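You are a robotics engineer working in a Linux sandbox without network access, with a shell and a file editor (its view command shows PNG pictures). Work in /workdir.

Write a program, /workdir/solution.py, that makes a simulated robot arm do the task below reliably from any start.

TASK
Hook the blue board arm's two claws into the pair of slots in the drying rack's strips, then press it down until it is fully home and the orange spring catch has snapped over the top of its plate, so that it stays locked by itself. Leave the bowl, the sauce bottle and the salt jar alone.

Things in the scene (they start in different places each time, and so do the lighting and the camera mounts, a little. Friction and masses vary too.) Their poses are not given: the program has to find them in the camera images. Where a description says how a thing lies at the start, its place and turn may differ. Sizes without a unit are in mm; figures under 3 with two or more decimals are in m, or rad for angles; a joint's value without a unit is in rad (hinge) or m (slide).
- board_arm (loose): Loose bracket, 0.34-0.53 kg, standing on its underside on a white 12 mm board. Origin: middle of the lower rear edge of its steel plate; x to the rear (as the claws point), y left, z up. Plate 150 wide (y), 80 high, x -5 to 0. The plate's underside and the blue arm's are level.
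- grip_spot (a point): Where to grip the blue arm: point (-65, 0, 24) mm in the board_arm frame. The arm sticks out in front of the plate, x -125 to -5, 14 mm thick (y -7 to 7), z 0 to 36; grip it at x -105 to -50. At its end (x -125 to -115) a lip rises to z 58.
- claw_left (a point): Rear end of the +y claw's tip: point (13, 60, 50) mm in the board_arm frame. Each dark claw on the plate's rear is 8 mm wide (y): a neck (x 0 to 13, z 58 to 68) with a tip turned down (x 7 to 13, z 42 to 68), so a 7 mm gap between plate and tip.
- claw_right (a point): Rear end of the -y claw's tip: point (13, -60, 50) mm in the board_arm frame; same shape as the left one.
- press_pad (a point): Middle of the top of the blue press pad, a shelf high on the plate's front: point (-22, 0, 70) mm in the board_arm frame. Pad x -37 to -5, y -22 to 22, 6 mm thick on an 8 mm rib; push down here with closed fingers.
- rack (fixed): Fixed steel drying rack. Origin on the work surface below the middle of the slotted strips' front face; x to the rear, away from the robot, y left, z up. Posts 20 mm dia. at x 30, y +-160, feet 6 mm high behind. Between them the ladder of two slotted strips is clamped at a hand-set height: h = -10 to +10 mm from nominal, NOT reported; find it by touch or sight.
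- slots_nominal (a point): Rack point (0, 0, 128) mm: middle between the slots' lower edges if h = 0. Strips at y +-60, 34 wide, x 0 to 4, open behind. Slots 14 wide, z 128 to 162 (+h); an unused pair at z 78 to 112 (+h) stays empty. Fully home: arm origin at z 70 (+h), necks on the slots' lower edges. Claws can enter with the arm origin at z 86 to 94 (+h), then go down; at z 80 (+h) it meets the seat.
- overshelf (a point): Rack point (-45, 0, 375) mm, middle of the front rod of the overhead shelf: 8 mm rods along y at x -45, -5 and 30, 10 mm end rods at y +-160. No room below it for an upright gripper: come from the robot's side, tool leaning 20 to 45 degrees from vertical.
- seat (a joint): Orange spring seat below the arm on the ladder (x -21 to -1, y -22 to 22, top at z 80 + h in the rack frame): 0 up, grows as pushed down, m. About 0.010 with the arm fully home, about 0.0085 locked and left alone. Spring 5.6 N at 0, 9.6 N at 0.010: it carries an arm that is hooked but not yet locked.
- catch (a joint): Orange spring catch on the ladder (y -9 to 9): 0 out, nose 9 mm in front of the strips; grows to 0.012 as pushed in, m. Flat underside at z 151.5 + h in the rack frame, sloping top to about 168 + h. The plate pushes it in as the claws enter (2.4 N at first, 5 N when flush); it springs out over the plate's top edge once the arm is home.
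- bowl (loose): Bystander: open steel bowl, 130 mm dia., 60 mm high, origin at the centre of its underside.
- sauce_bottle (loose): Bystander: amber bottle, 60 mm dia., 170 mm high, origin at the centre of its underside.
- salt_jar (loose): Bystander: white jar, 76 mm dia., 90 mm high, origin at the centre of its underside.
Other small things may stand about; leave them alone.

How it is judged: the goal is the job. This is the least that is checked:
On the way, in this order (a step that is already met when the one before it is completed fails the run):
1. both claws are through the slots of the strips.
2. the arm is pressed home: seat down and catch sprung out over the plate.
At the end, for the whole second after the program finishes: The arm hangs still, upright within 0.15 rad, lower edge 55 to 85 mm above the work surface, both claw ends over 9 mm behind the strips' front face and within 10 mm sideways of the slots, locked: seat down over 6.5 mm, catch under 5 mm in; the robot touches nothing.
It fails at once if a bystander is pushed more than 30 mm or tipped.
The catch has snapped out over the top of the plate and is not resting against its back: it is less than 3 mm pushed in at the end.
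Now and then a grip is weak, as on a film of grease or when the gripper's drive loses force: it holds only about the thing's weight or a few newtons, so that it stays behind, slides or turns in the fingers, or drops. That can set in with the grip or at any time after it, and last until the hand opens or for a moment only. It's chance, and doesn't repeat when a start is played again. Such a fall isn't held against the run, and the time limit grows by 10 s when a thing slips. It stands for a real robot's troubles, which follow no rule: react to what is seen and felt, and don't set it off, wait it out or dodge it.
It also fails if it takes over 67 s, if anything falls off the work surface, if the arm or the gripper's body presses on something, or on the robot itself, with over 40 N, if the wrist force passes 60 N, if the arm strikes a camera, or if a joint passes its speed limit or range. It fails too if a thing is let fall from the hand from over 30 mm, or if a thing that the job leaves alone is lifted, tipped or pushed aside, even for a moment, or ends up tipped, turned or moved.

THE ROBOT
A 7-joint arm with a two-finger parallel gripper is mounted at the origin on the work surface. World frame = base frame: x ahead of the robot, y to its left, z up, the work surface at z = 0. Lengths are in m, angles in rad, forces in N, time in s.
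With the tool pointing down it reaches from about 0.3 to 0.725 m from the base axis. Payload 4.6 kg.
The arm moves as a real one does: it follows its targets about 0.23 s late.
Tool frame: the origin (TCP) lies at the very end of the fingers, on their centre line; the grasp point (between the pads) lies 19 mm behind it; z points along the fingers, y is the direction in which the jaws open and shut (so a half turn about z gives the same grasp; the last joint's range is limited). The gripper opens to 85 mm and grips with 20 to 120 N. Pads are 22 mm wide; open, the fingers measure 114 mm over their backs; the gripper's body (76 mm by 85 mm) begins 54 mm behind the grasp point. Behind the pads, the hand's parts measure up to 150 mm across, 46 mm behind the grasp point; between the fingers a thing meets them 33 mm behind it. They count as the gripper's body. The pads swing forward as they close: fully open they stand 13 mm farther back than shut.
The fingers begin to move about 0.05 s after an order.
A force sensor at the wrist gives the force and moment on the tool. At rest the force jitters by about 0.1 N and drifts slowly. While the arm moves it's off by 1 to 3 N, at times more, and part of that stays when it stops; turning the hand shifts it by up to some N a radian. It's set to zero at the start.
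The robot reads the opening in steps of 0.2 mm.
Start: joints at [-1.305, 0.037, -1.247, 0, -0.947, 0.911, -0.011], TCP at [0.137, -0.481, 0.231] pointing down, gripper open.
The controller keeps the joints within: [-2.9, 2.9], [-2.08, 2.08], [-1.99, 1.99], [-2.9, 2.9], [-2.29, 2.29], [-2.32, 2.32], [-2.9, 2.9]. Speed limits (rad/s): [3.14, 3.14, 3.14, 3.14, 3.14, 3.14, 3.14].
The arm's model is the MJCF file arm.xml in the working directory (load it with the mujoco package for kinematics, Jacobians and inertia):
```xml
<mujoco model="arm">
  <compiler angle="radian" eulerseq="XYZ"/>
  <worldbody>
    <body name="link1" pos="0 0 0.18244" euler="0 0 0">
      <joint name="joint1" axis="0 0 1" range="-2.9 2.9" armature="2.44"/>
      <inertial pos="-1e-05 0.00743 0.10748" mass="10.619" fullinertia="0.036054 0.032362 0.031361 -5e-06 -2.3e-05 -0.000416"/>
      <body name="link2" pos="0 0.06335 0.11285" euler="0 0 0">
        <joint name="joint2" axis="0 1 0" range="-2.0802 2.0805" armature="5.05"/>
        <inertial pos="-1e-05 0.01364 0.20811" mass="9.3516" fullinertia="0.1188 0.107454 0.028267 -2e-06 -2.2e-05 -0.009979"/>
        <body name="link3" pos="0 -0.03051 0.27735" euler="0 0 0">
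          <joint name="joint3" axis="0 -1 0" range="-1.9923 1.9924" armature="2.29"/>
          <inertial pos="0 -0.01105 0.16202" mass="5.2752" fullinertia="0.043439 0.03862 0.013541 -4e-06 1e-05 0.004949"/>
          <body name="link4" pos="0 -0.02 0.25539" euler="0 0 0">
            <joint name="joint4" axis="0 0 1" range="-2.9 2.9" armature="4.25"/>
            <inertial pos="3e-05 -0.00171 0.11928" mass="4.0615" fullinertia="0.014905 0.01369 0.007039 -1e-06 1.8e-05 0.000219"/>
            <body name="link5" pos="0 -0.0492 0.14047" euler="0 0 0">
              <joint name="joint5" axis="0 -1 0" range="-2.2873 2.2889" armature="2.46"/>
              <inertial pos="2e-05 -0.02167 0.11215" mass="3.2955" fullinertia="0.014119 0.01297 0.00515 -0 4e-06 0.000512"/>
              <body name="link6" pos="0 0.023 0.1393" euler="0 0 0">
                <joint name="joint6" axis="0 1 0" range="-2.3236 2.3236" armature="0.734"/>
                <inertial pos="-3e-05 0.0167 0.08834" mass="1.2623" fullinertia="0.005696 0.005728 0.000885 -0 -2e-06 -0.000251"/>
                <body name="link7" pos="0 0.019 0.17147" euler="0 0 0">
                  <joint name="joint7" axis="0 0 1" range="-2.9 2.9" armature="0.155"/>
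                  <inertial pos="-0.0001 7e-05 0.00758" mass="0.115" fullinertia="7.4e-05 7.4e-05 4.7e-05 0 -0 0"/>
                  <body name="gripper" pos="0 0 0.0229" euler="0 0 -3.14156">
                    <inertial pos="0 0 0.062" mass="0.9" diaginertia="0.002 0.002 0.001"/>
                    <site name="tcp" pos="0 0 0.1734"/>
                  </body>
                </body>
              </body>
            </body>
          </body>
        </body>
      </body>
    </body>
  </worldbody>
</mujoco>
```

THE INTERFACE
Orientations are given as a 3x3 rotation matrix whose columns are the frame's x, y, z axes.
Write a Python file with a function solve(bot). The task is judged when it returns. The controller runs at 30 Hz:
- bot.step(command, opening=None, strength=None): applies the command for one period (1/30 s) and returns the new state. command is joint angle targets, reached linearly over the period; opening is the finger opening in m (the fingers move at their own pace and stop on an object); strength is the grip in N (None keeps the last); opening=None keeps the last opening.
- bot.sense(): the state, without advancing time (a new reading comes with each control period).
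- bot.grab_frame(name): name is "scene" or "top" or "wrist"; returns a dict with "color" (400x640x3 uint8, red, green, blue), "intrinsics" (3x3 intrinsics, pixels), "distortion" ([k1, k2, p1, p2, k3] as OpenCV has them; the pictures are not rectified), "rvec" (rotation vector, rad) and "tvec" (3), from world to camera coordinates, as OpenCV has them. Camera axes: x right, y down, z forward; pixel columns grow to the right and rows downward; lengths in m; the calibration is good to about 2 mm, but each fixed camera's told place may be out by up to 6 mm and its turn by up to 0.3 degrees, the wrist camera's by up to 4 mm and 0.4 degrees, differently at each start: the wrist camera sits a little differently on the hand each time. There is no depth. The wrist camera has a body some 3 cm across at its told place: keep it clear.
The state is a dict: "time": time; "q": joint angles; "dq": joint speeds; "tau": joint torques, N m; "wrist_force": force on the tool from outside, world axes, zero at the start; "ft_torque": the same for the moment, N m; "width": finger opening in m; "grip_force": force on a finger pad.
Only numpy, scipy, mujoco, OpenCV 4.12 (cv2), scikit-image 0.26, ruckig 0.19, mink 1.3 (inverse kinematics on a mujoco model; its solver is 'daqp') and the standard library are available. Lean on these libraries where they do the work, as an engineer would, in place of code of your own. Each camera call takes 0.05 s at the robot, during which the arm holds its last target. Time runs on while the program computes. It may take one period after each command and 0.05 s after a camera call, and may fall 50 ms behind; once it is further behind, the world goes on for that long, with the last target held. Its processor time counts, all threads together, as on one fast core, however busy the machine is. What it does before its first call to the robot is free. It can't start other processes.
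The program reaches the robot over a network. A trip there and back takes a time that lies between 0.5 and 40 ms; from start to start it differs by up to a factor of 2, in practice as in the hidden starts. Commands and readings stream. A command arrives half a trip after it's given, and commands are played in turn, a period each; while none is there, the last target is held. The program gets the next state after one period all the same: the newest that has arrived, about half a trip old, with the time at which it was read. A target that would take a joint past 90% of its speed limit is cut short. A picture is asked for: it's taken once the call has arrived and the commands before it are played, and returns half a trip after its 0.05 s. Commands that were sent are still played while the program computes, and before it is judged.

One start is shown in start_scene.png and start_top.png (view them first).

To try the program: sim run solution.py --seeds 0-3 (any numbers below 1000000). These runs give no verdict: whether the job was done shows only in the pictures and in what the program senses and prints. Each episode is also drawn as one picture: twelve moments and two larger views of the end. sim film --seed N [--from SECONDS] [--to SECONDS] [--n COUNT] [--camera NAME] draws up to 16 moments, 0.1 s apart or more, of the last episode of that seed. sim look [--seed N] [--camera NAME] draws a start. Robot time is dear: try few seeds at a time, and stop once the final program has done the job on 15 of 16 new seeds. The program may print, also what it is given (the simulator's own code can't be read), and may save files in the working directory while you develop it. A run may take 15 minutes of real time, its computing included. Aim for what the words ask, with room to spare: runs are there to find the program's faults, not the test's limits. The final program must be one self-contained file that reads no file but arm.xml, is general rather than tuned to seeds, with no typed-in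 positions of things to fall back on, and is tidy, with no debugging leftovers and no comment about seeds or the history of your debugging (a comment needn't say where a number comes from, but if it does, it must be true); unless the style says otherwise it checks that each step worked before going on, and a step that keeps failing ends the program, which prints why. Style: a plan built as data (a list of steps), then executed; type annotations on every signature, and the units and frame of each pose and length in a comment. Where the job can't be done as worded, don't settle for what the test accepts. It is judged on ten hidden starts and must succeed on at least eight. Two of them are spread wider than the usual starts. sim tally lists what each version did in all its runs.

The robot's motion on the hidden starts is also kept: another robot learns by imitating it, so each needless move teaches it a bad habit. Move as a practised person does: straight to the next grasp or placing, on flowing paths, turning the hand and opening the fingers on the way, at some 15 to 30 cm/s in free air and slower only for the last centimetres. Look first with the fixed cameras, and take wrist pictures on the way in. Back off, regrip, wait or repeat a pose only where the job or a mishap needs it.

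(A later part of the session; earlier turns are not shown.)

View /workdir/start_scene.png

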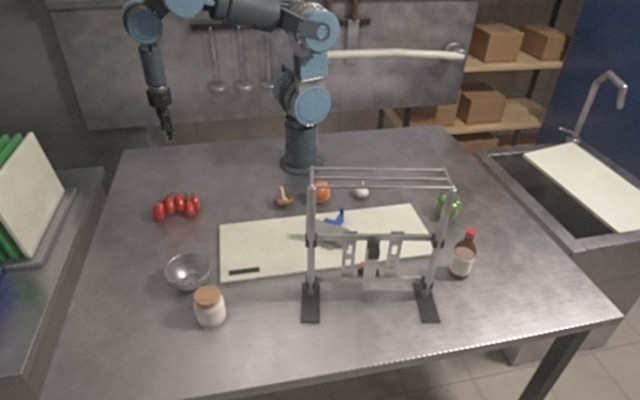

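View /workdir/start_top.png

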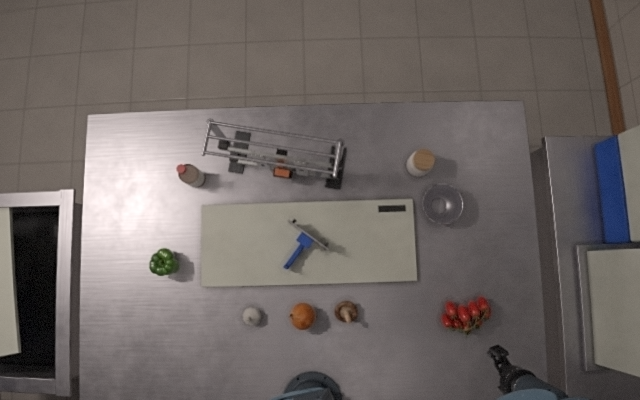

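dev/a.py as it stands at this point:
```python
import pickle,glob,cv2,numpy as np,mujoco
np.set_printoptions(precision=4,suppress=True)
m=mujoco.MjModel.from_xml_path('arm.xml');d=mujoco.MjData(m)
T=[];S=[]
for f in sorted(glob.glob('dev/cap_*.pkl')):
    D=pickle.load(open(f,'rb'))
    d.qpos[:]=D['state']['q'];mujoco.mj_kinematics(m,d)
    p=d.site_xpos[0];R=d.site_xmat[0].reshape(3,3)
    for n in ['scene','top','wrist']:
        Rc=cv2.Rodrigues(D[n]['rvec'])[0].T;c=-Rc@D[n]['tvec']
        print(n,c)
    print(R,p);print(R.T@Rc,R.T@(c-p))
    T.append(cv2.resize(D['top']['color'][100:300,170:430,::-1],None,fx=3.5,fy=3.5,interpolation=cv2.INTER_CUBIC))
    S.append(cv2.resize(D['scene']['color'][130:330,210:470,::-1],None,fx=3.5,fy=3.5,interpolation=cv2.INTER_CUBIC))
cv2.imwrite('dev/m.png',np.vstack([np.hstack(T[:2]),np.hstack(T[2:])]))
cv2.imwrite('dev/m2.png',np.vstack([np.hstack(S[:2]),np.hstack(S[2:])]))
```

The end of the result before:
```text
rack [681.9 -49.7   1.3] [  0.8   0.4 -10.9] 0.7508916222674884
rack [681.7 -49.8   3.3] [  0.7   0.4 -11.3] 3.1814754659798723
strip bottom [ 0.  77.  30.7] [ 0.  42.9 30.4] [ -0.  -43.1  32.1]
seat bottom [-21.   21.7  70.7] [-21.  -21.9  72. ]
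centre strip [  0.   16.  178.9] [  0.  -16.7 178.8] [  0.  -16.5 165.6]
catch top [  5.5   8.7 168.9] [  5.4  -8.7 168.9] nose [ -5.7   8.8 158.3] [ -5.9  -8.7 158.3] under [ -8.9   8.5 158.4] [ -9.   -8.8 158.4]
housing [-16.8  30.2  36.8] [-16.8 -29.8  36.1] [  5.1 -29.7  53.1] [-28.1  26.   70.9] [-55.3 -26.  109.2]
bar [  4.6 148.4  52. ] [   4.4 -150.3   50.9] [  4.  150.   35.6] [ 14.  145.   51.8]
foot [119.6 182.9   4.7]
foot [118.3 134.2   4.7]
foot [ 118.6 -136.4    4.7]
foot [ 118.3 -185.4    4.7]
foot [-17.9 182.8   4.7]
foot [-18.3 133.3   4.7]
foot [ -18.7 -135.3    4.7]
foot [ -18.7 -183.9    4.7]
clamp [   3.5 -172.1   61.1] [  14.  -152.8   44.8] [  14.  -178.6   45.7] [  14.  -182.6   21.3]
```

```bash
cd /workdir; cat > dev/vis.py <<'E'
from __future__ import annotations

import itertools
from dataclasses import dataclass, field
from typing import Any, Callable, Iterator, Optional, Sequence

import cv2
import numpy as np
from scipy.spatial.transform import Rotation

Array = np.ndarray
MM = 1e-3

# ---------------------------------------------------------------- geometry
# A pose is a 4x4 matrix in m. Its comment names the frame and what it is given in.


def pose(xyz: Sequence[float] = (0, 0, 0), yaw: float = 0.0, pitch: float = 0.0, roll: float = 0.0) -> Array:
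    """Pose from a position (m) and z-y-x Euler angles (rad)."""
    out = np.eye(4)
    out[:3, :3] = Rotation.from_euler("ZYX", [yaw, pitch, roll]).as_matrix()
    out[:3, 3] = xyz
    return out


def nudge(step: Array) -> Array:
    """Pose from a shift (m) followed by a rotation vector (rad)."""
    out = np.eye(4)
    out[:3, :3] = cv2.Rodrigues(np.asarray(step[3:], float))[0]
    out[:3, 3] = step[:3]
    return out


def coords(frame: Array) -> Array:
    """x, y, z (m), yaw, pitch, roll (rad) of a pose."""
    return np.r_[frame[:3, 3], Rotation.from_matrix(frame[:3, :3]).as_euler("ZYX")]


def apply(frame: Array, points: Array) -> Array:
    """Points (m) given in `frame`, expressed in that frame's parent."""
    return np.asarray(points) @ frame[:3, :3].T + frame[:3, 3]


inv = np.linalg.inv

# ---------------------------------------------------------------- shapes
BLUE, ORANGE, DARK, STEEL, HIDDEN = range(5)  # looks; HIDDEN parts only block the view


class Shape:
    """A rigid body made of boxes, with sample points along their edges (m, body frame)."""

    def __init__(self, boxes: Sequence[tuple], spacing: float = 3.0) -> None:
        """Each box is (look, x0, x1, y0, y1, z0, z1), mm, body frame; `spacing` in mm."""
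        table = np.array(boxes, float)
        self.look = table[:, 0].astype(int)
        limits = np.sort(table[:, 1:].reshape(-1, 3, 2)) * MM
        self.low, self.high = limits[..., 0], limits[..., 1]
        rows, axes = [], np.eye(3)
        for box, along, side_a, side_b in itertools.product(range(len(table)), range(3), (0, 1), (0, 1)):
            length = np.ptp(limits[box, along])
            if self.look[box] == HIDDEN or length < 5 * MM:
                continue
            a, b = (along + 1) % 3, (along + 2) % 3
            count = int(np.clip(length / (spacing * MM), 2, 16))
            corner = axes[a] * limits[box, a, side_a] + axes[b] * limits[box, b, side_b]
            for at in np.linspace(*(limits[box, along] + [1.5 * MM, -1.5 * MM]), count):
                rows.append(np.r_[corner + axes[along] * at, axes[along], axes[a] * (2 * side_a - 1),
                                  axes[b] * (2 * side_b - 1), self.look[box], box * 12 + along * 4 + side_a * 2 + side_b])
        rows = np.reshape(rows, (-1, 14))
        self.points, self.tangent, self.face_a, self.face_b = (rows[:, i:i + 3] for i in (0, 3, 6, 9))
        self.point_look, self.edge = rows[:, 12].astype(int), rows[:, 13].astype(int)

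    def entry(self, eye: Array, points: Array) -> Array:
        """Where each ray enters each box (0 at the eye, 1 at its point, inf for a miss); m, body frame."""
        with np.errstate(divide="ignore", invalid="ignore"):
            slope = 1.0 / (points - eye).T[:, :, None]
            one, two = (self.low - eye).T[:, None] * slope, (self.high - eye).T[:, None] * slope
        near, far = np.minimum(one, two).max(0), np.maximum(one, two).min(0)
        return np.where((near < far) & (far > 0), near, np.inf)


def mirrored(*boxes: tuple) -> list[tuple]:
    """The boxes and their mirror images in y."""
    return [(look, x0, x1, s * y0, s * y1, z0, z1) for look, x0, x1, y0, y1, z0, z1 in boxes for s in (1, -1)]


# mm, board_arm frame
BRACKET = Shape([(BLUE, -125, -5, -7, 7, 0, 36), (BLUE, -125, -115, -7, 7, 36, 58), (BLUE, -37, -5, -22, 22, 64, 70),
                 (BLUE, -30, -5, -4, 4, 36, 64), (STEEL, -5, 0, -75, 75, 0, 80),
                 *mirrored((DARK, 0, 13, 56, 64, 58, 68), (DARK, 7, 13, 56, 64, 42, 58))])
# mm, ladder frame: the rack frame raised by h
LADDER = Shape([(ORANGE, -21, -1, -22, 22, 72, 80), (HIDDEN, -9, 0, -9, 9, 151.5, 168), (HIDDEN, 0, 4, -16, 16, 30, 200),
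                (HIDDEN, -23, 0, -28, 28, 40, 58),
                *mirrored((STEEL, 0, 4, 43, 53, 30, 200), (STEEL, 0, 4, 67, 77, 30, 200), (STEEL, 0, 4, 53, 67, 30, 78),
                          (STEEL, 0, 4, 53, 67, 112, 128), (STEEL, 0, 4, 53, 67, 162, 200),
                          (HIDDEN, 4, 16, 0, 150, 33, 52), (HIDDEN, 12, 48, 143, 177, 25, 60),
                          (HIDDEN, 20, 40, 150, 170, 0, 375))])
# mm, rack frame
FEET = Shape(mirrored((DARK, -20, 120, 135, 185, 0, 6)))


class Picture:
    """A camera frame with one image plane for each look."""

    def __init__(self, frame: dict[str, Any]) -> None:
        self.color = frame["color"]
        self.matrix, self.distortion = frame["intrinsics"], frame["distortion"]
        self.camera = inv(nudge(np.r_[frame["tvec"], frame["rvec"]]))  # told camera pose, m, world frame
        red, green, blue = cv2.split(cv2.GaussianBlur(self.color.astype(np.float32), (0, 0), 0.7))
        grey = (red + green + blue) / 3
        log_grey = np.log(grey + 20)
        self.planes = [(blue - red) / (grey + 20), (red - blue) / (grey + 20), -log_grey, log_grey]

    def pixels(self, points: Array) -> Array:
        """Pixels of points given in m in the camera frame."""
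        flat = points[:, :2] / np.maximum(points[:, 2:], 1e-3)
        radius2 = np.minimum((flat ** 2).sum(1, keepdims=True), 2.0)
        k1, k2, _, _, k3 = self.distortion
        return flat * (1 + radius2 * (k1 + radius2 * (k2 + radius2 * k3))) * np.diag(self.matrix)[:2] + self.matrix[:2, 2]

    def on_plane(self, pixels: Array, height: float) -> Array:
        """World points (m) seen at `pixels` on the level plane at `height` (m)."""
        flat = cv2.undistortPoints(np.asarray(pixels, float).reshape(-1, 1, 2), self.matrix, self.distortion)[:, 0]
        rays, eye = np.c_[flat, np.ones(len(flat))] @ self.camera[:3, :3].T, self.camera[:3, 3]
        return eye + rays * (height - eye[2]) / rays[:, 2:]

    def contrast(self, pixels: Array, normals: Array, looks: Array, reach: int) -> Array:
        """Edge strength at -reach..reach pixels along each outward normal."""
        out = np.zeros((len(pixels), 2 * reach + 1), np.float32)
        across = np.arange(-reach - 1, reach + 2)[None, :, None] * normals[:, None] + pixels[:, None]
        along = normals[:, None, ::-1] * [1.5, -1.5]
        for look in np.unique(looks):
            rows = looks == look
            profile = sum(cv2.remap(self.planes[look], (across[rows] + side * along[rows]).astype(np.float32), None,
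                                    cv2.INTER_LINEAR, borderMode=cv2.BORDER_REPLICATE) for side in (-1, 0, 1)) / 3
            drop = profile[:, :-2] - profile[:, 2:]
            out[rows] = np.abs(drop) if look == STEEL else drop
        return out


@dataclass
class Outline:
    """Visible outline samples of a shape."""
    points: Array  # m, body frame
    normals: Array  # outward unit normals in the image
    looks: Array
    edges: Array


def outline(picture: Picture, shape: Shape, frame: Array, others: Sequence[tuple[Shape, Array]] = ()) -> Outline:
    """Outline of `shape` at `frame` that `others` leave in view; poses in m in the camera frame."""
    eye = inv(frame)[:3, 3]
    sight = shape.points - eye
    pixels = picture.pixels(apply(frame, shape.points))
    keep = ((sight * shape.face_a).sum(1) * (sight * shape.face_b).sum(1) < 0) & (apply(frame, shape.points)[:, 2] > 0.03)
    keep &= ((pixels > 4) & (pixels < np.array(picture.color.shape[1::-1]) - 5)).all(1)
    index = np.flatnonzero(keep)
    points, sight, looks = shape.points[index], sight[index], shape.point_look[index]
    outward = np.cross(sight, shape.tangent[index])
    outward *= np.sign((outward * (shape.face_a + shape.face_b)[index]).sum(1, keepdims=True))
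    outward *= np.linalg.norm(sight, axis=1, keepdims=True) / np.linalg.norm(outward, axis=1, keepdims=True)
    beside = points + outward * 1.5 / picture.matrix[0, 0]
    entry = shape.entry(eye, beside)
    keep = ~((entry < 0.995) | (np.isfinite(entry) & (shape.look == looks[:, None]))).any(1)
    for other, other_frame in others:
        to_other = inv(other_frame) @ frame
        for rays in (beside + 2 * (beside - points), points - 3 * (beside - points)):
            keep &= ~(other.entry(apply(to_other, eye), apply(to_other, rays)) < 1).any(1)
    run = picture.pixels(apply(frame, points + shape.tangent[index] * MM)) - pixels[index]
    normals = run[:, ::-1] * [1, -1] / (np.linalg.norm(run, axis=1, keepdims=True) + 1e-9)
    normals *= np.sign((normals * (picture.pixels(apply(frame, beside)) - pixels[index])).sum(1, keepdims=True))
    keep &= np.linalg.norm(run, axis=1) * np.linalg.norm(sight, axis=1) > 0.25 * MM * picture.matrix[0, 0]
    return Outline(points[keep], normals[keep], looks[keep], shape.edge[index][keep])


EDGE_FLOOR = np.array([0.08, 0.08, 0.08, 0.035])  # least contrast that counts as an edge, by look


def nearest_edges(picture: Picture, line: Outline, pixels: Array, reach: int) -> tuple[Array, Array]:
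    """Offset (pixels) of the image edge along each normal, and whether one was found."""
    strength = picture.contrast(pixels, line.normals, line.looks, reach + 1)
    middle = strength[:, 1:-1]
    peaks = (middle >= strength[:, :-2]) & (middle > strength[:, 2:]) & (middle > EDGE_FLOOR[line.looks, None])
    best = np.argmax(peaks * middle * np.exp(-(np.arange(-reach, reach + 1) / reach) ** 2), axis=1)
    rows = np.arange(len(best))
    before, at, after = (strength[rows, best + i] for i in range(3))
    found = peaks[rows, best]
    return best - reach + found * 0.5 * (before - after) / np.minimum(before - 2 * at + after, -1e-6), found
E
cat > dev/e.py <<'E'
import pickle,sys,time
sys.path.insert(0,'dev')
from vis import *
from scipy.optimize import least_squares
np.set_printoptions(precision=2,suppress=True,linewidth=150)
def draw(pic,items,S=3):
    im=cv2.resize(pic.color[:,:,::-1],None,fx=S,fy=S,interpolation=cv2.INTER_CUBIC)
    for px in items:
        for p in px: cv2.circle(im,tuple(int(v) for v in ((p+.5)*S-.5)*4),5,(0,255,0),-1,cv2.LINE_AA,2)
    return im
ims=[]
for s,x0 in ((0,[.6818,-.0497,.002,-.193,.4955,.183,-.14]),(1,[.6865,.061,0.002,.17,.571,-.085,-0.03])):
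    t,sc,o,l=pickle.load(open(f'dev/e1_{s}.pkl','rb'))
    pics=[Picture(a[0]) for a in o]
    x=np.r_[np.zeros(6),x0]
    def frames(x,p):
        c=inv(p.camera@nudge(x[:6]))
        return [c@pose(x[6:9],x[9]),c@pose([x[6],x[7],0],x[9]),c@pose([x[10],x[11],.012],x[12])]
    SH=[LADDER,FEET,BRACKET]
    for reach in (14,14,8,5,3,3,2):
        M=[]
        for k,p in enumerate(pics):
            fr=frames(x,p)
            for j in range(3):
                ln=outline(p,SH[j],fr[j],[(SH[i],fr[i]) for i in range(3) if i!=j])
                if not len(ln.points): continue
                px=p.pixels(apply(fr[j],ln.points));off,f=nearest_edges(p,ln,px,reach)
                f&=px[:,1]<265
                if reach>6: f&=ln.looks!=STEEL
                M.append((k,j,ln.points[f],ln.normals[f],(px+ln.normals*off[:,None])[f],ln.edges[f]))
        def res(x,split=False):
            FR=[frames(x,p) for p in pics]
            r=[((u-pics[k].pixels(apply(FR[k][j],P)))*n).sum(1) for k,j,P,n,u,e in M]
            return r if split else np.concatenate(r+[x[:3]/.001,x[3:6]/.002])
        x=least_squares(res,x,loss='cauchy',f_scale=reach/4,x_scale='jac').x
    print(x[:3]*1e3,np.degrees(x[3:6]),x[6:9]*1e3,np.degrees(x[9]),x[10:12]*1e3,np.degrees(x[12]))
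    E={}
    for (k,j,P,n,u,e),r in zip(M,res(x,True)):
        if len(r): print(k,o[k][2],j,len(r),round(np.median(np.abs(r)),2),end=' | ')
        for ee in np.unique(e): E.setdefault((j,ee),[]).append((np.median(r[e==ee]),P[e==ee].mean(0)*1e3))
    print()
    for (j,ee),v in sorted(E.items()):
        if len(v)>2: print(j,ee//12,'xyz'[ee%12//4],v[-1][1].round(0),np.array([a for a,b in v]))
    for k in (3,10):
        p=pics[k];fr=frames(x,p)
        ims.append(draw(p,[p.pixels(apply(fr[j],outline(p,SH[j],fr[j],[(SH[i],fr[i]) for i in range(3) if i!=j]).points)) for j in range(3)])[:(1100 if k==3 else 600)])
cv2.imwrite('dev/m0.png',np.vstack(ims[:2]));cv2.imwrite('dev/m1.png',np.vstack(ims[2:]))
E
python dev/e.py
```

View /workdir/dev/m1.png

```text
[-4.29 -5.84  1.38] [ 0.08  0.37 -0.21] [688.99 -49.22   2.77] -11.102369366030223 [503.96 181.92] -8.061465361538424
0 mv 1 26 0.51 | 0 mv 2 73 0.3 | 1 st 2 153 0.54 | 2 mv 2 132 0.51 | 3 st 2 130 0.51 | 4 mv 1 47 0.5 | 4 mv 2 77 0.48 | 5 st 0 138 0.84 | 5 st 1 71 0.22 | 6 mv 0 149 0.65 | 6 mv 1 104 0.87 | 7 st 0 165 0.8 | 7 st 1 110 0.94 | 8 mv 0 144 0.64 | 8 mv 1 102 0.9 | 9 st 0 158 0.79 | 9 st 1 75 0.21 | 10 mv 0 158 0.5 | 10 mv 1 67 0.57 | 11 st 0 150 0.48 | 11 st 1 62 0.41 | 
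0 0 x [-11. -22.  80.] [1.77 0.99 0.93 1.8  1.92 1.88 1.96]
0 0 x [-11.  22.  80.] [-1.23  0.79 -0.17 -0.89 -1.35 -1.43 -1.61]
0 0 y [-21.   0.  72.] [-0.94 -1.18 -1.29 -1.15 -1.77 -1.98 -1.95]
0 0 y [-1.  1. 80.] [1.4  1.73 2.15 1.35 1.28 1.96 1.67]
0 0 z [-21. -22.  76.] [ 1.47  0.19 -1.86  0.02  1.57]
0 0 z [-21.  22.  76.] [-1.28  2.18  2.13  2.2   0.28  2.22  2.05]
0 4 y [ 0. 48. 30.] [ 0.43 -0.09 -0.1   0.09  0.24  0.28  0.11]
0 4 z [  0.  53. 107.] [ 0.87 -0.09 -0.17  0.06  0.53  0.5   0.19]
0 4 z [  4.  43. 115.] [-2.   -1.09 -0.4  -1.6  -0.59 -0.32 -0.12]
0 5 y [  0. -48.  30.] [0.77 0.59 0.39 0.43 0.81 0.44 0.37]
0 5 z [  0. -53. 107.] [-0.6   0.58  0.8   0.2  -0.26 -0.13 -0.26]
0 5 z [  4. -43. 105.] [-0.16 -0.87 -1.11 -0.98 -0.81  0.12  0.23]
0 6 y [ 0. 72. 30.] [0.64 0.11 0.02 0.28 0.71 0.32 0.1 ]
0 6 z [  0.  77. 102.] [1.12 0.24 0.05 0.52 1.01 0.8  0.69]
0 6 z [  4.  67. 115.] [-0.18 -2.03 -1.23 -0.85 -0.24  0.15  0.76]
0 7 y [  0. -72.  30.] [ 0.64  0.14  0.15  0.71  0.78  0.32 -0.  ]
0 7 z [  0. -77. 110.] [-0.28  0.55  0.97  0.36 -0.05 -0.    0.2 ]
0 7 z [  4. -67. 123.] [-1.23 -1.59 -2.13 -1.99  0.35  0.37  0.1 ]
0 8 y [ 0. 60. 30.] [0.45 0.03 0.05 0.01 0.38 0.22 0.11]
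0 8 y [ 4. 64. 78.] [ 0.15  1.   -2.03  0.24 -0.72  0.02 -0.62]
0 8 z [ 0. 67. 32.] [0.19 0.98 0.94 1.01]
0 9 y [  0. -60.  30.] [0.46 0.17 0.08 0.24 0.43 0.2  0.13]
0 9 y [  4. -62.  78.] [-1.17 -0.87 -0.41 -1.23 -1.05 -0.98 -0.96]
0 9 z [  0. -67.  32.] [-0.04 -1.03  0.44]
0 10 y [  0.  56. 112.] [ 0.19 -0.38 -0.48 -0.28 -0.02 -0.22 -0.44]
0 10 y [  4.  62. 128.] [-0.71  0.33 -1.91  0.12  0.32  0.82  0.4 ]
0 11 y [  0. -58. 112.] [ 0.98  0.21 -0.15  0.45  0.8   0.58  0.55]
0 11 y [  4. -62. 128.] [-0.79 -0.45  0.1  -0.65 -1.04 -1.27 -0.99]
0 12 y [  0.  56. 162.] [-1.41 -0.14 -0.45 -0.87]
0 13 y [  0. -58. 162.] [-0.7   0.67  0.4   0.15]
1 0 x [ 23. 135.   0.] [ 2.23 -0.72 -0.02  1.3  -0.59  1.35  0.81  1.31  1.09]
1 0 x [ -5. 185.   6.] [-1.24 -0.11  0.28 -0.27 -0.14 -0.12  0.23  0.2   0.08]
1 0 y [-20. 160.   0.] [-0.15 -0.67  0.24 -1.02 -1.44 -0.79  0.06 -0.58 -0.23]
1 0 y [120. 169.   6.] [-0.47 -0.08 -0.52]
1 0 z [-20. 185.   3.] [-1.31  0.12 -0.08 -1.08 -1.21 -1.07  0.16 -0.58 -0.18]
1 1 x [  36. -185.    6.] [-2.03 -1.71 -0.75 -0.24 -0.99 -1.9  -1.93 -2.09]
1 1 x [  17. -135.    0.] [-0.6   0.13 -0.95 -1.28 -0.84 -0.17 -0.62 -0.87]
1 1 y [ -20. -160.    0.] [-0.16 -0.07 -0.68 -0.78 -0.58 -0.08 -0.22 -0.25]
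1 1 y [ 120. -182.    6.] [-1.29 -0.99 -1.39 -1.93 -1.98]
1 1 z [ -20. -185.    3.] [-0.65 -1.3  -0.9  -0.54 -0.98 -0.92 -0.75 -0.98]
1 1 z [ 120. -135.    3.] [-0.99 -1.22 -1.  ]
2 0 x [-57.  -7.   0.] [-1.78 -1.43 -1.1  -2.14]
2 0 x [-57.   7.  36.] [-0.43 -0.42 -0.66]
2 2 x [-21. -22.  70.] [-0.33 -0.56 -0.57]
2 2 x [-21.  22.  70.] [-0.6  -0.71 -0.78]
2 2 y [-37.   1.  64.] [-0.95 -0.96 -1.74]
2 4 x [ -2. -75.  80.] [-1.57 -1.44 -1.37]
2 4 x [-2. 75. 80.] [0.02 0.42 0.09 1.49]
2 4 y [-5.  0.  0.] [-0.45  0.28  0.13  0.12]
2 4 y [ 0.  0. 80.] [-0.94 -0.7   0.15  0.2 ]
2 4 z [ -5. -75.  41.] [ 0.03 -0.05 -0.18]
2 4 z [-5. 75. 40.] [ 0.06 -0.1  -0.44]
2 5 x [ 5. 56. 58.] [-1.08 -0.1   0.72 -2.53]
2 5 x [ 7. 64. 68.] [-0.28 -0.13 -0.02  1.38]
2 5 y [13. 60. 68.] [-0.72 -0.27  0.15]
2 5 z [13. 56. 63.] [-0.19 -1.02 -0.84 -0.39]
2 6 x [  8. -64.  68.] [-0.53  0.03 -0.01]
2 6 x [ 12. -56.  58.] [-1.17 -1.78  0.68]
2 6 y [ 13. -60.  68.] [ 0.37 -1.09 -0.57 -0.41]
2 6 z [ 13. -56.  63.] [-1.05 -1.12 -0.99]
2 7 z [13. 56. 50.] [-0.09 -0.74 -0.64 -0.34]
2 8 z [ 13. -56.  50.] [-1.61 -0.52 -0.64]
[ 7.25 -0.89  0.13] [0.03 0.32 0.01] [687.26  47.43   7.74] 10.018918536781129 [573.55 -98.63] -3.1393439573236694
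0 mv 1 23 0.21 | 0 mv 2 115 0.7 | 1 st 0 50 0.74 | 1 st 1 55 0.31 | 1 st 2 154 0.48 | 2 mv 0 17 0.41 | 2 mv 1 33 0.87 | 2 mv 2 139 0.52 | 3 st 0 8 0.14 | 3 st 1 12 1.45 | 3 st 2 128 0.52 | 4 mv 0 64 0.5 | 4 mv 1 57 0.71 | 4 mv 2 108 0.45 | 5 st 0 131 0.63 | 5 st 1 68 0.3 | 5 st 2 94 0.55 | 6 mv 0 133 0.57 | 6 mv 1 111 0.83 | 6 mv 2 58 0.19 | 7 st 0 157 0.52 | 7 st 1 110 0.82 | 7 st 2 34 0.58 | 8 mv 0 134 0.56 | 8 mv 1 102 0.81 | 8 mv 2 20 0.34 | 9 st 0 149 0.74 | 9 st 1 67 0.42 | 9 st 2 6 0.03 | 10 mv 0 149 0.63 | 10 mv 1 62 0.39 | 11 st 0 141 0.55 | 11 st 1 56 0.29 | 
0 0 x [-11. -22.  80.] [2.21 1.25 1.14 1.84 2.02 2.03 2.08]
0 0 x [-11.  22.  80.] [ 1.13 -0.04  1.83  0.59  0.6   0.72  2.16  2.22  2.34]
0 0 y [-21.   0.  72.] [-0.53 -0.53 -0.75 -0.98 -1.01 -1.   -1.1  -1.4  -1.87 -1.98]
0 0 y [-1.  0. 80.] [1.2  1.63 1.66 1.54 1.81 1.61 1.55]
0 0 z [-21. -22.  76.] [2.06 2.   1.85 2.   1.74 1.72]
0 0 z [-21.  22.  76.] [0.06 2.21 0.43 1.89 2.13 2.37 1.99 1.96 1.75 1.64]
0 4 y [ 0. 48. 30.] [ 0.67  0.18 -0.21  0.04  0.16  0.04  0.06  0.72  0.07 -0.13 -0.04]
0 4 z [  0.  53. 126.] [ 1.19  0.07  0.03  0.13 -0.2   0.02 -0.03 -0.15]
0 4 z [  4.  43. 108.] [-2.19 -2.32 -1.89 -1.23 -0.97 -1.94 -0.28 -0.19 -0.13]
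0 5 y [  0. -48.  30.] [0.73 0.6  0.58 0.29 0.22 0.37 0.84 0.52 0.37]
0 5 z [  0. -53.  98.] [ 0.2  -0.04 -0.21 -0.17 -0.03  0.2  -0.31]
0 5 z [  4. -43. 114.] [-0.61 -0.17 -0.07 -0.19 -0.21 -0.04  0.17]
0 6 y [ 0. 72. 30.] [0.86 0.39 0.12 0.46 0.8  0.43 0.01 0.57 0.67 0.59 0.49]
0 6 z [  0.  77. 102.] [0.92 0.71 0.6  0.3  0.34 0.48 0.19 0.67 0.53 0.37]
0 6 z [  4.  67. 123.] [-2.15 -1.93 -1.73 -1.02 -0.09  0.41  0.86]
0 7 y [  0. -72.  30.] [0.86 0.86 0.51 0.32 0.13 1.21 0.91 0.62]
0 7 z [  0. -77. 101.] [ 0.1   0.2  -0.05 -0.11  0.02  0.39  0.3   0.3 ]
0 7 z [  4. -67. 123.] [ 0.09  0.25 -1.29  0.11 -0.36  0.1  -0.06]
0 8 y [ 0. 60. 30.] [0.68 0.39 0.11 0.46 0.63 0.21 0.09 0.3  0.82 0.71 0.59]
0 8 y [ 4. 62. 78.] [-0.08  0.1   0.35 -2.39  0.25 -0.59 -0.97 -1.11]
0 8 z [ 0. 67. 32.] [1.86 2.07 1.41]
0 9 y [  0. -60.  30.] [ 0.69  0.39  0.48 -0.04  0.24  0.21  0.63  0.25  0.36]
0 9 y [  4. -62.  78.] [-1.32 -1.56 -1.2  -0.72 -1.19 -1.46 -1.75]
0 10 y [  0.  56. 112.] [ 0.55  0.06 -0.08  0.11  0.19  0.12 -0.1 ]
0 10 y [  4.  62. 128.] [ 0.18 -0.05  0.48  0.36  0.12  0.54  0.03]
0 11 y [  0. -58. 112.] [0.75 0.3  0.12 0.44 0.87 0.71 0.47]
0 11 y [  4. -62. 128.] [-1.33 -0.57 -0.55 -0.86  0.74 -1.37 -1.09]
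0 12 y [  0.  56. 162.] [-0.46  0.01 -0.25 -0.73]
0 13 y [  0. -60. 162.] [-0.27  0.4   0.11  0.46]
1 0 x [ -0. 135.   0.] [0.64 0.37 0.98 0.58 0.03 0.81 1.19 1.   1.06 1.09]
1 0 x [ -5. 185.   6.] [-0.23 -0.25 -0.43 -0.02  0.12 -0.16 -0.31 -0.06 -0.08]
1 0 y [-20. 160.   0.] [-0.06 -0.95 -0.77 -0.19 -0.87 -1.39 -0.79  0.12 -0.39 -0.41]
1 0 y [120. 168.   6.] [-0.27 -0.09 -0.32]
1 0 z [-20. 185.   3.] [-0.63 -0.07 -0.38 -0.06 -0.85 -0.78  0.46 -0.16 -0.09]
1 1 x [  36. -185.    6.] [ 0.42  0.06 -0.06 -0.44 -0.96 -0.93 -0.78 -0.87 -0.89 -0.93]
1 1 x [  21. -135.    0.] [ 0.23  0.14 -1.1  -0.72 -0.77 -0.74 -0.51 -0.84 -0.91 -1.1  -1.37]
1 1 y [ -20. -160.    0.] [ 0.16 -0.43 -0.92 -1.46 -0.73 -0.12 -0.91 -0.86 -0.72  0.   -0.16 -0.16]
1 1 y [ 120. -184.    6.] [-0.95 -0.77 -0.96 -1.68 -1.83]
1 1 z [ -20. -185.    3.] [-0.7  -0.62 -0.79 -0.34 -1.24 -1.39 -0.99 -0.52 -0.3  -0.38]
1 1 z [ 120. -135.    3.] [-0.77 -0.27 -0.9 ]
2 0 x [-65.  -7.   0.] [-2.58 -1.15 -1.87 -2.17]
2 0 x [-61.   7.  36.] [-0.13 -0.5  -0.5  -0.7 ]
2 2 x [-19. -22.  70.] [-0.44 -0.64 -0.21 -0.52 -0.61]
2 2 x [-8. 22. 64.] [-1.12 -1.17 -1.17]
2 2 x [-21.  22.  70.] [ 0.28 -0.3  -0.48 -0.61]
2 2 y [-37.  -6.  64.] [-0.23 -0.92 -1.26 -1.73 -0.46 -0.12]
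2 4 x [ -2. -75.  80.] [0.49 0.6  0.86 0.15 0.16]
2 4 x [-2. 75.  0.] [0.05 0.38 0.36]
2 4 x [-2. 75. 80.] [0.45 0.55 0.73 0.1 ]
2 4 y [-5. 59.  0.] [ 1.25  0.24  0.04 -0.04  0.31  0.76  0.12]
2 4 y [ 0. 54. 80.] [ 0.77 -0.83 -0.66  0.06  0.43 -1.21  0.45  0.57 -0.09]
2 4 z [ -5. -75.  40.] [-0.04 -0.31 -0.56 -0.03  0.21]
2 4 z [-5. 75. 40.] [ 0.07  0.01 -0.27]
2 5 x [ 8. 56. 68.] [ 0.19 -0.14 -0.34 -0.01]
2 5 x [12. 64. 58.] [-1.21  0.83 -0.85]
2 5 x [ 8. 64. 68.] [ 0.07  0.33  0.63 -0.03]
2 5 y [13. 60. 68.] [-0.69 -0.26  0.19 -0.11  0.04  0.43  1.06  0.34]
2 5 z [13. 56. 61.] [-0.76 -0.8  -0.46  0.01]
2 5 z [13. 64. 63.] [ 0.05 -0.01 -0.34]
2 6 x [ 12. -64.  68.] [-0.12  0.21  0.48  0.45  0.3   0.07]
2 6 x [ 12. -56.  58.] [-0.56 -1.15  0.76]
2 6 y [ 13. -60.  68.] [-1.34 -0.2   0.12  0.77 -0.06 -0.39  0.22  0.43]
2 6 z [ 13. -56.  65.] [-0.36 -0.49 -0.52 -0.51 -0.56 -0.04  0.13]
2 7 x [10. 64. 42.] [-0.07 -0.11 -0.38]
2 7 z [13. 56. 55.] [-0.73 -0.75 -0.41 -0.01]
2 7 z [13. 64. 53.] [ 0.12 -0.82 -0.  ]
2 8 y [ 13. -58.  58.] [ 0.84 -0.04  1.06]
2 8 z [ 13. -56.  50.] [-0.87 -0.5  -0.37 -0.71 -0.77 -0.14]
```

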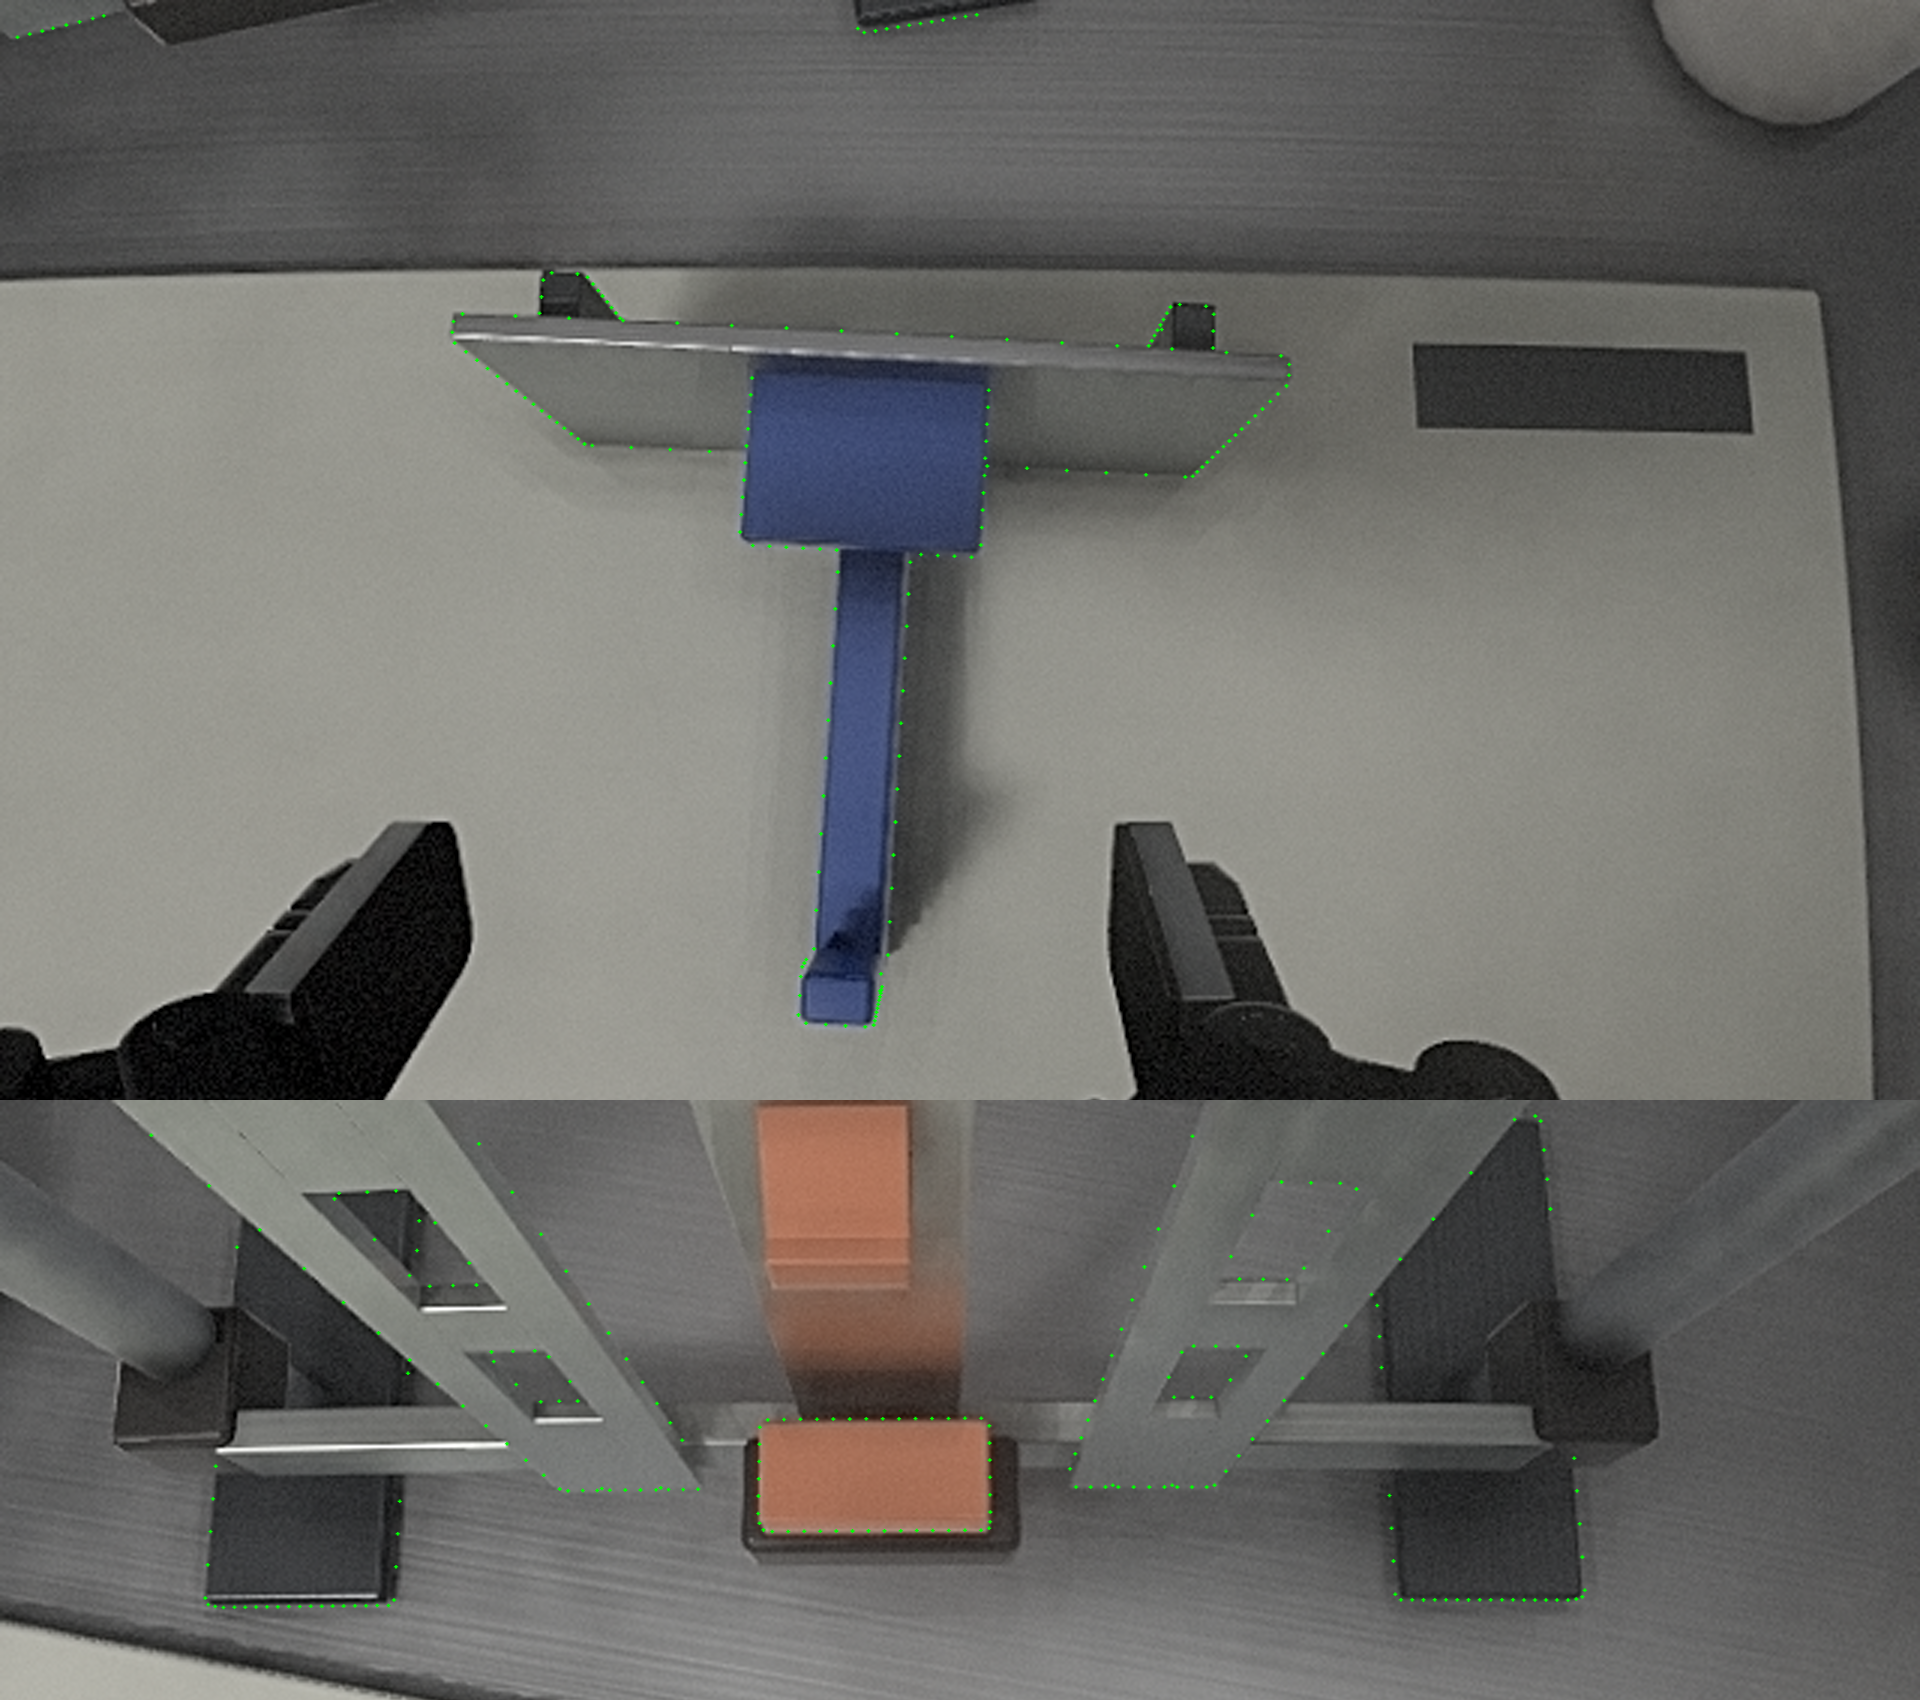

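```bash
cd /workdir; python - <<'E'
s=open('dev/vis.py').read()
s=s.replace("""        log_grey = np.log(grey + 20)
        self.planes = [(blue - red) / (grey + 20), (red - blue) / (grey + 20), -log_grey, log_grey]""","""        self.planes = [blue - red, 1.5 * red - blue, -grey, grey]
        self.level = cv2.blur(grey, (15, 15)) + 20""")
s=s.replace("        return out\n\n\n@dataclass","        return out / cv2.remap(self.level, pixels[:, None].astype(np.float32), None, cv2.INTER_NEAREST, borderMode=cv2.BORDER_REPLICATE)\n\n\n@dataclass")
s=s.replace("-22, 22, 72, 80","-22, 22, 74, 80")
open('dev/vis.py','w').write(s)
s=open('dev/e.py').read()
s=s.replace("x=np.r_[np.zeros(6),x0]","x=np.r_[np.zeros(6),x0,0,0,0,0];K0=pics[0].matrix.copy();D0=pics[0].distortion.copy()")
s=s.replace("f&=px[:,1]<265","f&=px[:,1]<265\n                if j==0: f&=ln.points[:,0]<.002")
s=s.replace("            FR=","            for p in pics: p.matrix=K0*[[1+x[13],1,1],[1,1+x[13],1],[1,1,1]];p.distortion=D0+[x[14],0,0,0,0]\n            FR=")
s=s.replace("r+[x[:3]/.001,x[3:6]/.002]","r+[x[:3]/.001,x[3:6]/.002,x[13:]/float(sys.argv[1])]")
s=s.replace("np.degrees(x[12]))","np.degrees(x[12]),x[13:]*100)")
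s=s.replace("print(j,ee//12,'xyz'[ee%12//4],v[-1][1].round(0),np.array([a for a,b in v]))","print(j,ee//12,'xyz'[ee%12//4],v[-1][1].round(0),np.mean([a for a,b in v]).round(2),np.std([a for a,b in v]).round(2))")
open('dev/e.py','w').write(s)
E
python dev/e.py 1e-6;python dev/e.py 0.01 | grep '^\['
```

```text
[-3.44 -4.97  1.1 ] [ 0.09  0.38 -0.17] [687.98 -49.82   2.41] -11.154622396766847 [503.05 181.25] -8.180156629210563 [-0. -0.  0.  0.]
0 mv 1 25 0.36 | 0 mv 2 70 0.34 | 1 st 2 152 0.42 | 2 mv 2 130 0.39 | 3 st 2 131 0.41 | 4 mv 1 47 0.51 | 4 mv 2 78 0.26 | 5 st 0 100 0.44 | 5 st 1 71 0.24 | 6 mv 0 105 0.27 | 6 mv 1 103 0.79 | 7 st 0 116 0.44 | 7 st 1 110 0.89 | 8 mv 0 104 0.24 | 8 mv 1 102 0.83 | 9 st 0 114 0.35 | 9 st 1 77 0.34 | 10 mv 0 113 0.31 | 10 mv 1 67 0.62 | 11 st 0 107 0.27 | 11 st 1 61 0.4 | 
0 0 x [-11. -22.  80.] -0.13 0.22
0 0 x [-11.  22.  80.] 0.31 0.37
0 0 y [-21.   0.  74.] 1.71 0.42
0 0 y [-1.  0. 80.] -0.13 0.23
0 0 z [-21. -22.  77.] 0.09 0.49
0 0 z [-21.  22.  77.] 0.01 0.24
0 4 y [ 0. 48. 30.] -0.15 0.15
0 4 z [  0.  53. 107.] -0.03 0.34
0 5 y [  0. -48.  30.] 0.16 0.1
0 5 z [  0. -53. 107.] 0.17 0.45
0 6 y [ 0. 72. 30.] 0.02 0.19
0 6 z [  0.  77. 102.] 0.32 0.34
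0 7 y [  0. -72.  30.] 0.09 0.17
0 7 z [  0. -77. 114.] 0.33 0.4
0 8 y [ 0. 60. 30.] -0.09 0.12
0 8 z [ 0. 67. 32.] 0.4 0.45
0 9 y [  0. -60.  30.] -0.04 0.09
0 9 z [  0. -67.  32.] -0.29 0.75
0 10 y [  0.  56. 112.] -0.73 0.29
0 11 y [  0. -58. 112.] -0.01 0.28
0 12 y [  0.  56. 162.] -1.52 0.41
0 13 y [  0. -58. 162.] -0.64 0.32
1 0 x [ 20. 135.   0.] 1.29 0.61
1 0 x [ -5. 185.   6.] -0.08 0.41
1 0 y [-20. 160.   0.] -0.48 0.46
1 0 y [120. 169.   6.] -0.22 0.12
1 0 z [-20. 185.   3.] -0.54 0.51
1 1 x [  36. -185.    6.] -1.08 0.55
1 1 x [  17. -135.    0.] -0.75 0.39
1 1 y [ -20. -160.    0.] -0.36 0.21
1 1 y [ 120. -182.    6.] -1.29 0.26
1 1 z [ -20. -185.    3.] -0.71 0.24
1 1 z [ 120. -135.    3.] -1.06 0.11
2 0 x [-57.  -7.   0.] -1.56 0.31
2 0 x [-57.   7.  36.] -0.41 0.07
2 2 x [-21. -22.  70.] -0.35 0.05
2 2 x [-21.  22.  70.] -0.47 0.06
2 2 y [-37.   1.  64.] -0.94 0.32
2 4 x [ -2. -75.  80.] -1.18 0.07
2 4 x [-2. 75. 80.] 0.52 0.68
2 4 y [-5.  0.  0.] -0.03 0.43
2 4 y [ 0.  0. 80.] -0.42 0.56
2 4 z [ -5. -75.  40.] 0.03 0.06
2 4 z [-5. 75. 40.] -0.11 0.16
2 5 x [ 3. 56. 58.] -0.62 1.29
2 5 x [ 7. 64. 68.] 0.43 0.75
2 5 y [13. 60. 68.] -0.12 0.3
2 5 z [13. 56. 63.] -0.36 0.21
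2 6 x [  8. -64.  68.] 0.24 0.27
2 6 x [ 12. -56.  58.] -0.7 0.94
2 6 y [ 13. -60.  68.] -0.18 0.44
2 6 z [ 13. -56.  63.] -0.91 0.05
2 7 z [13. 56. 50.] -0.27 0.16
2 8 z [ 13. -56.  50.] -0.97 0.51
[ 5.26 -1.49  0.14] [ 0.03  0.36 -0.09] [687.45  49.52   7.09] 10.114030266209383 [574.02 -96.68] -3.093988233165385 [-0. -0.  0.  0.]
0 mv 1 22 0.08 | 0 mv 2 118 0.79 | 1 st 0 44 0.21 | 1 st 1 55 0.35 | 1 st 2 154 0.38 | 2 mv 0 16 0.18 | 2 mv 1 33 0.92 | 2 mv 2 139 0.35 | 3 st 0 9 0.62 | 3 st 1 12 1.53 | 3 st 2 130 0.42 | 4 mv 0 59 0.24 | 4 mv 1 57 0.73 | 4 mv 2 108 0.3 | 5 st 0 93 0.2 | 5 st 1 68 0.29 | 5 st 2 93 0.41 | 6 mv 0 90 0.23 | 6 mv 1 110 0.8 | 6 mv 2 57 0.22 | 7 st 0 106 0.34 | 7 st 1 110 0.7 | 7 st 2 35 0.52 | 8 mv 0 91 0.16 | 8 mv 1 103 0.76 | 8 mv 2 21 0.27 | 9 st 0 109 0.35 | 9 st 1 67 0.38 | 9 st 2 6 0.05 | 10 mv 0 113 0.28 | 10 mv 1 61 0.32 | 11 st 0 104 0.27 | 11 st 1 56 0.32 | 
0 0 x [-11. -22.  80.] -0.14 0.11
0 0 x [-11.  22.  80.] 0.12 0.13
0 0 y [-21.   0.  74.] 1.88 0.45
0 0 y [-1.  0. 80.] -0.12 0.33
0 0 z [-21. -22.  77.] -0.17 0.09
0 0 z [-21.  22.  77.] -0.1 0.26
0 4 y [ 0. 50. 30.] -0.26 0.35
0 4 z [  0.  53. 126.] 0.01 0.41
0 5 y [  0. -48.  30.] 0.02 0.2
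0 5 z [  0. -53.  98.] -0.04 0.14
0 6 y [ 0. 72. 30.] 0.03 0.31
0 6 z [ 0. 77. 98.] 0.29 0.18
0 7 y [  0. -72.  30.] 0.22 0.36
0 7 z [  0. -77. 101.] 0.16 0.12
0 8 y [ 0. 60. 30.] 0.01 0.31
0 8 z [ 0. 67. 32.] 0.8 0.93
0 9 y [  0. -60.  30.] -0.1 0.22
0 10 y [  0.  56. 112.] -0.63 0.27
0 11 y [  0. -58. 112.] -0.24 0.35
0 12 y [  0.  56. 162.] -1.55 0.4
0 13 y [  0. -60. 162.] -0.75 0.73
1 0 x [ -5. 135.   0.] 1.25 0.27
1 0 x [ -5. 185.   6.] -0.26 0.17
1 0 y [-20. 160.   0.] -0.52 0.42
1 0 y [120. 168.   6.] -0.12 0.1
1 0 z [-20. 185.   3.] -0.3 0.41
1 1 x [  36. -185.    6.] -0.2 0.41
1 1 x [   5. -135.    0.] -0.82 0.51
1 1 y [ -20. -160.    0.] -0.58 0.47
1 1 y [ 120. -184.    6.] -0.96 0.42
1 1 z [ -20. -185.    3.] -0.56 0.31
1 1 z [ 120. -135.    3.] -0.77 0.25
2 0 x [-57.  -7.   0.] -1.84 0.29
2 0 x [-61.   7.  36.] -0.29 0.1
2 2 x [-19. -22.  70.] -0.32 0.12
2 2 x [-10.  22.  64.] -1.28 0.25
2 2 x [-21.  22.  70.] -0.06 0.21
2 2 y [-37.  -6.  64.] -0.72 0.61
2 4 x [ -2. -75.  80.] 0.61 0.19
2 4 x [-2. 75.  0.] 0.12 0.1
2 4 x [-2. 75. 80.] 0.5 0.23
2 4 y [-5. 74.  0.] 0.29 0.35
2 4 y [ 0. 54. 80.] -0.01 0.7
2 4 z [ -5. -75.  40.] -0.22 0.34
2 4 z [-5. 75. 40.] -0.09 0.16
2 5 x [ 8. 56. 68.] 0.17 0.15
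2 5 x [12. 64. 58.] -0.34 0.89
2 5 x [ 8. 64. 68.] 0.4 0.27
2 5 y [13. 60. 68.] 0.2 0.46
2 5 z [13. 56. 61.] -0.32 0.22
2 5 z [13. 64. 63.] -0.14 0.15
2 6 x [ 12. -64.  68.] 0.54 0.28
2 6 x [ 12. -56.  58.] -0.12 0.8
2 6 y [ 13. -60.  68.] 0.3 0.51
2 6 z [ 13. -56.  65.] -0.21 0.15
2 7 x [10. 64. 42.] -0.28 0.18
2 7 z [13. 56. 55.] -0.29 0.18
2 7 z [13. 64. 53.] -0.2 0.22
2 8 y [ 13. -58.  58.] 0.76 0.46
2 8 z [ 13. -56.  50.] -0.4 0.18
[-2.49 -2.45  3.68] [ 0.03  0.39 -0.12] [685.15 -50.27   1.95] -11.224702672409514 [500.1 180.6] -8.255298488876758 [-1.24  0.51  0.    0.  ]
[ 5.09 -1.59  1.86] [-0.    0.38 -0.1 ] [687.45  49.62   6.81] 10.124825389039174 [573.98 -96.6 ] -3.0817444345402762 [-0.55  0.07  0.    0.  ]
```

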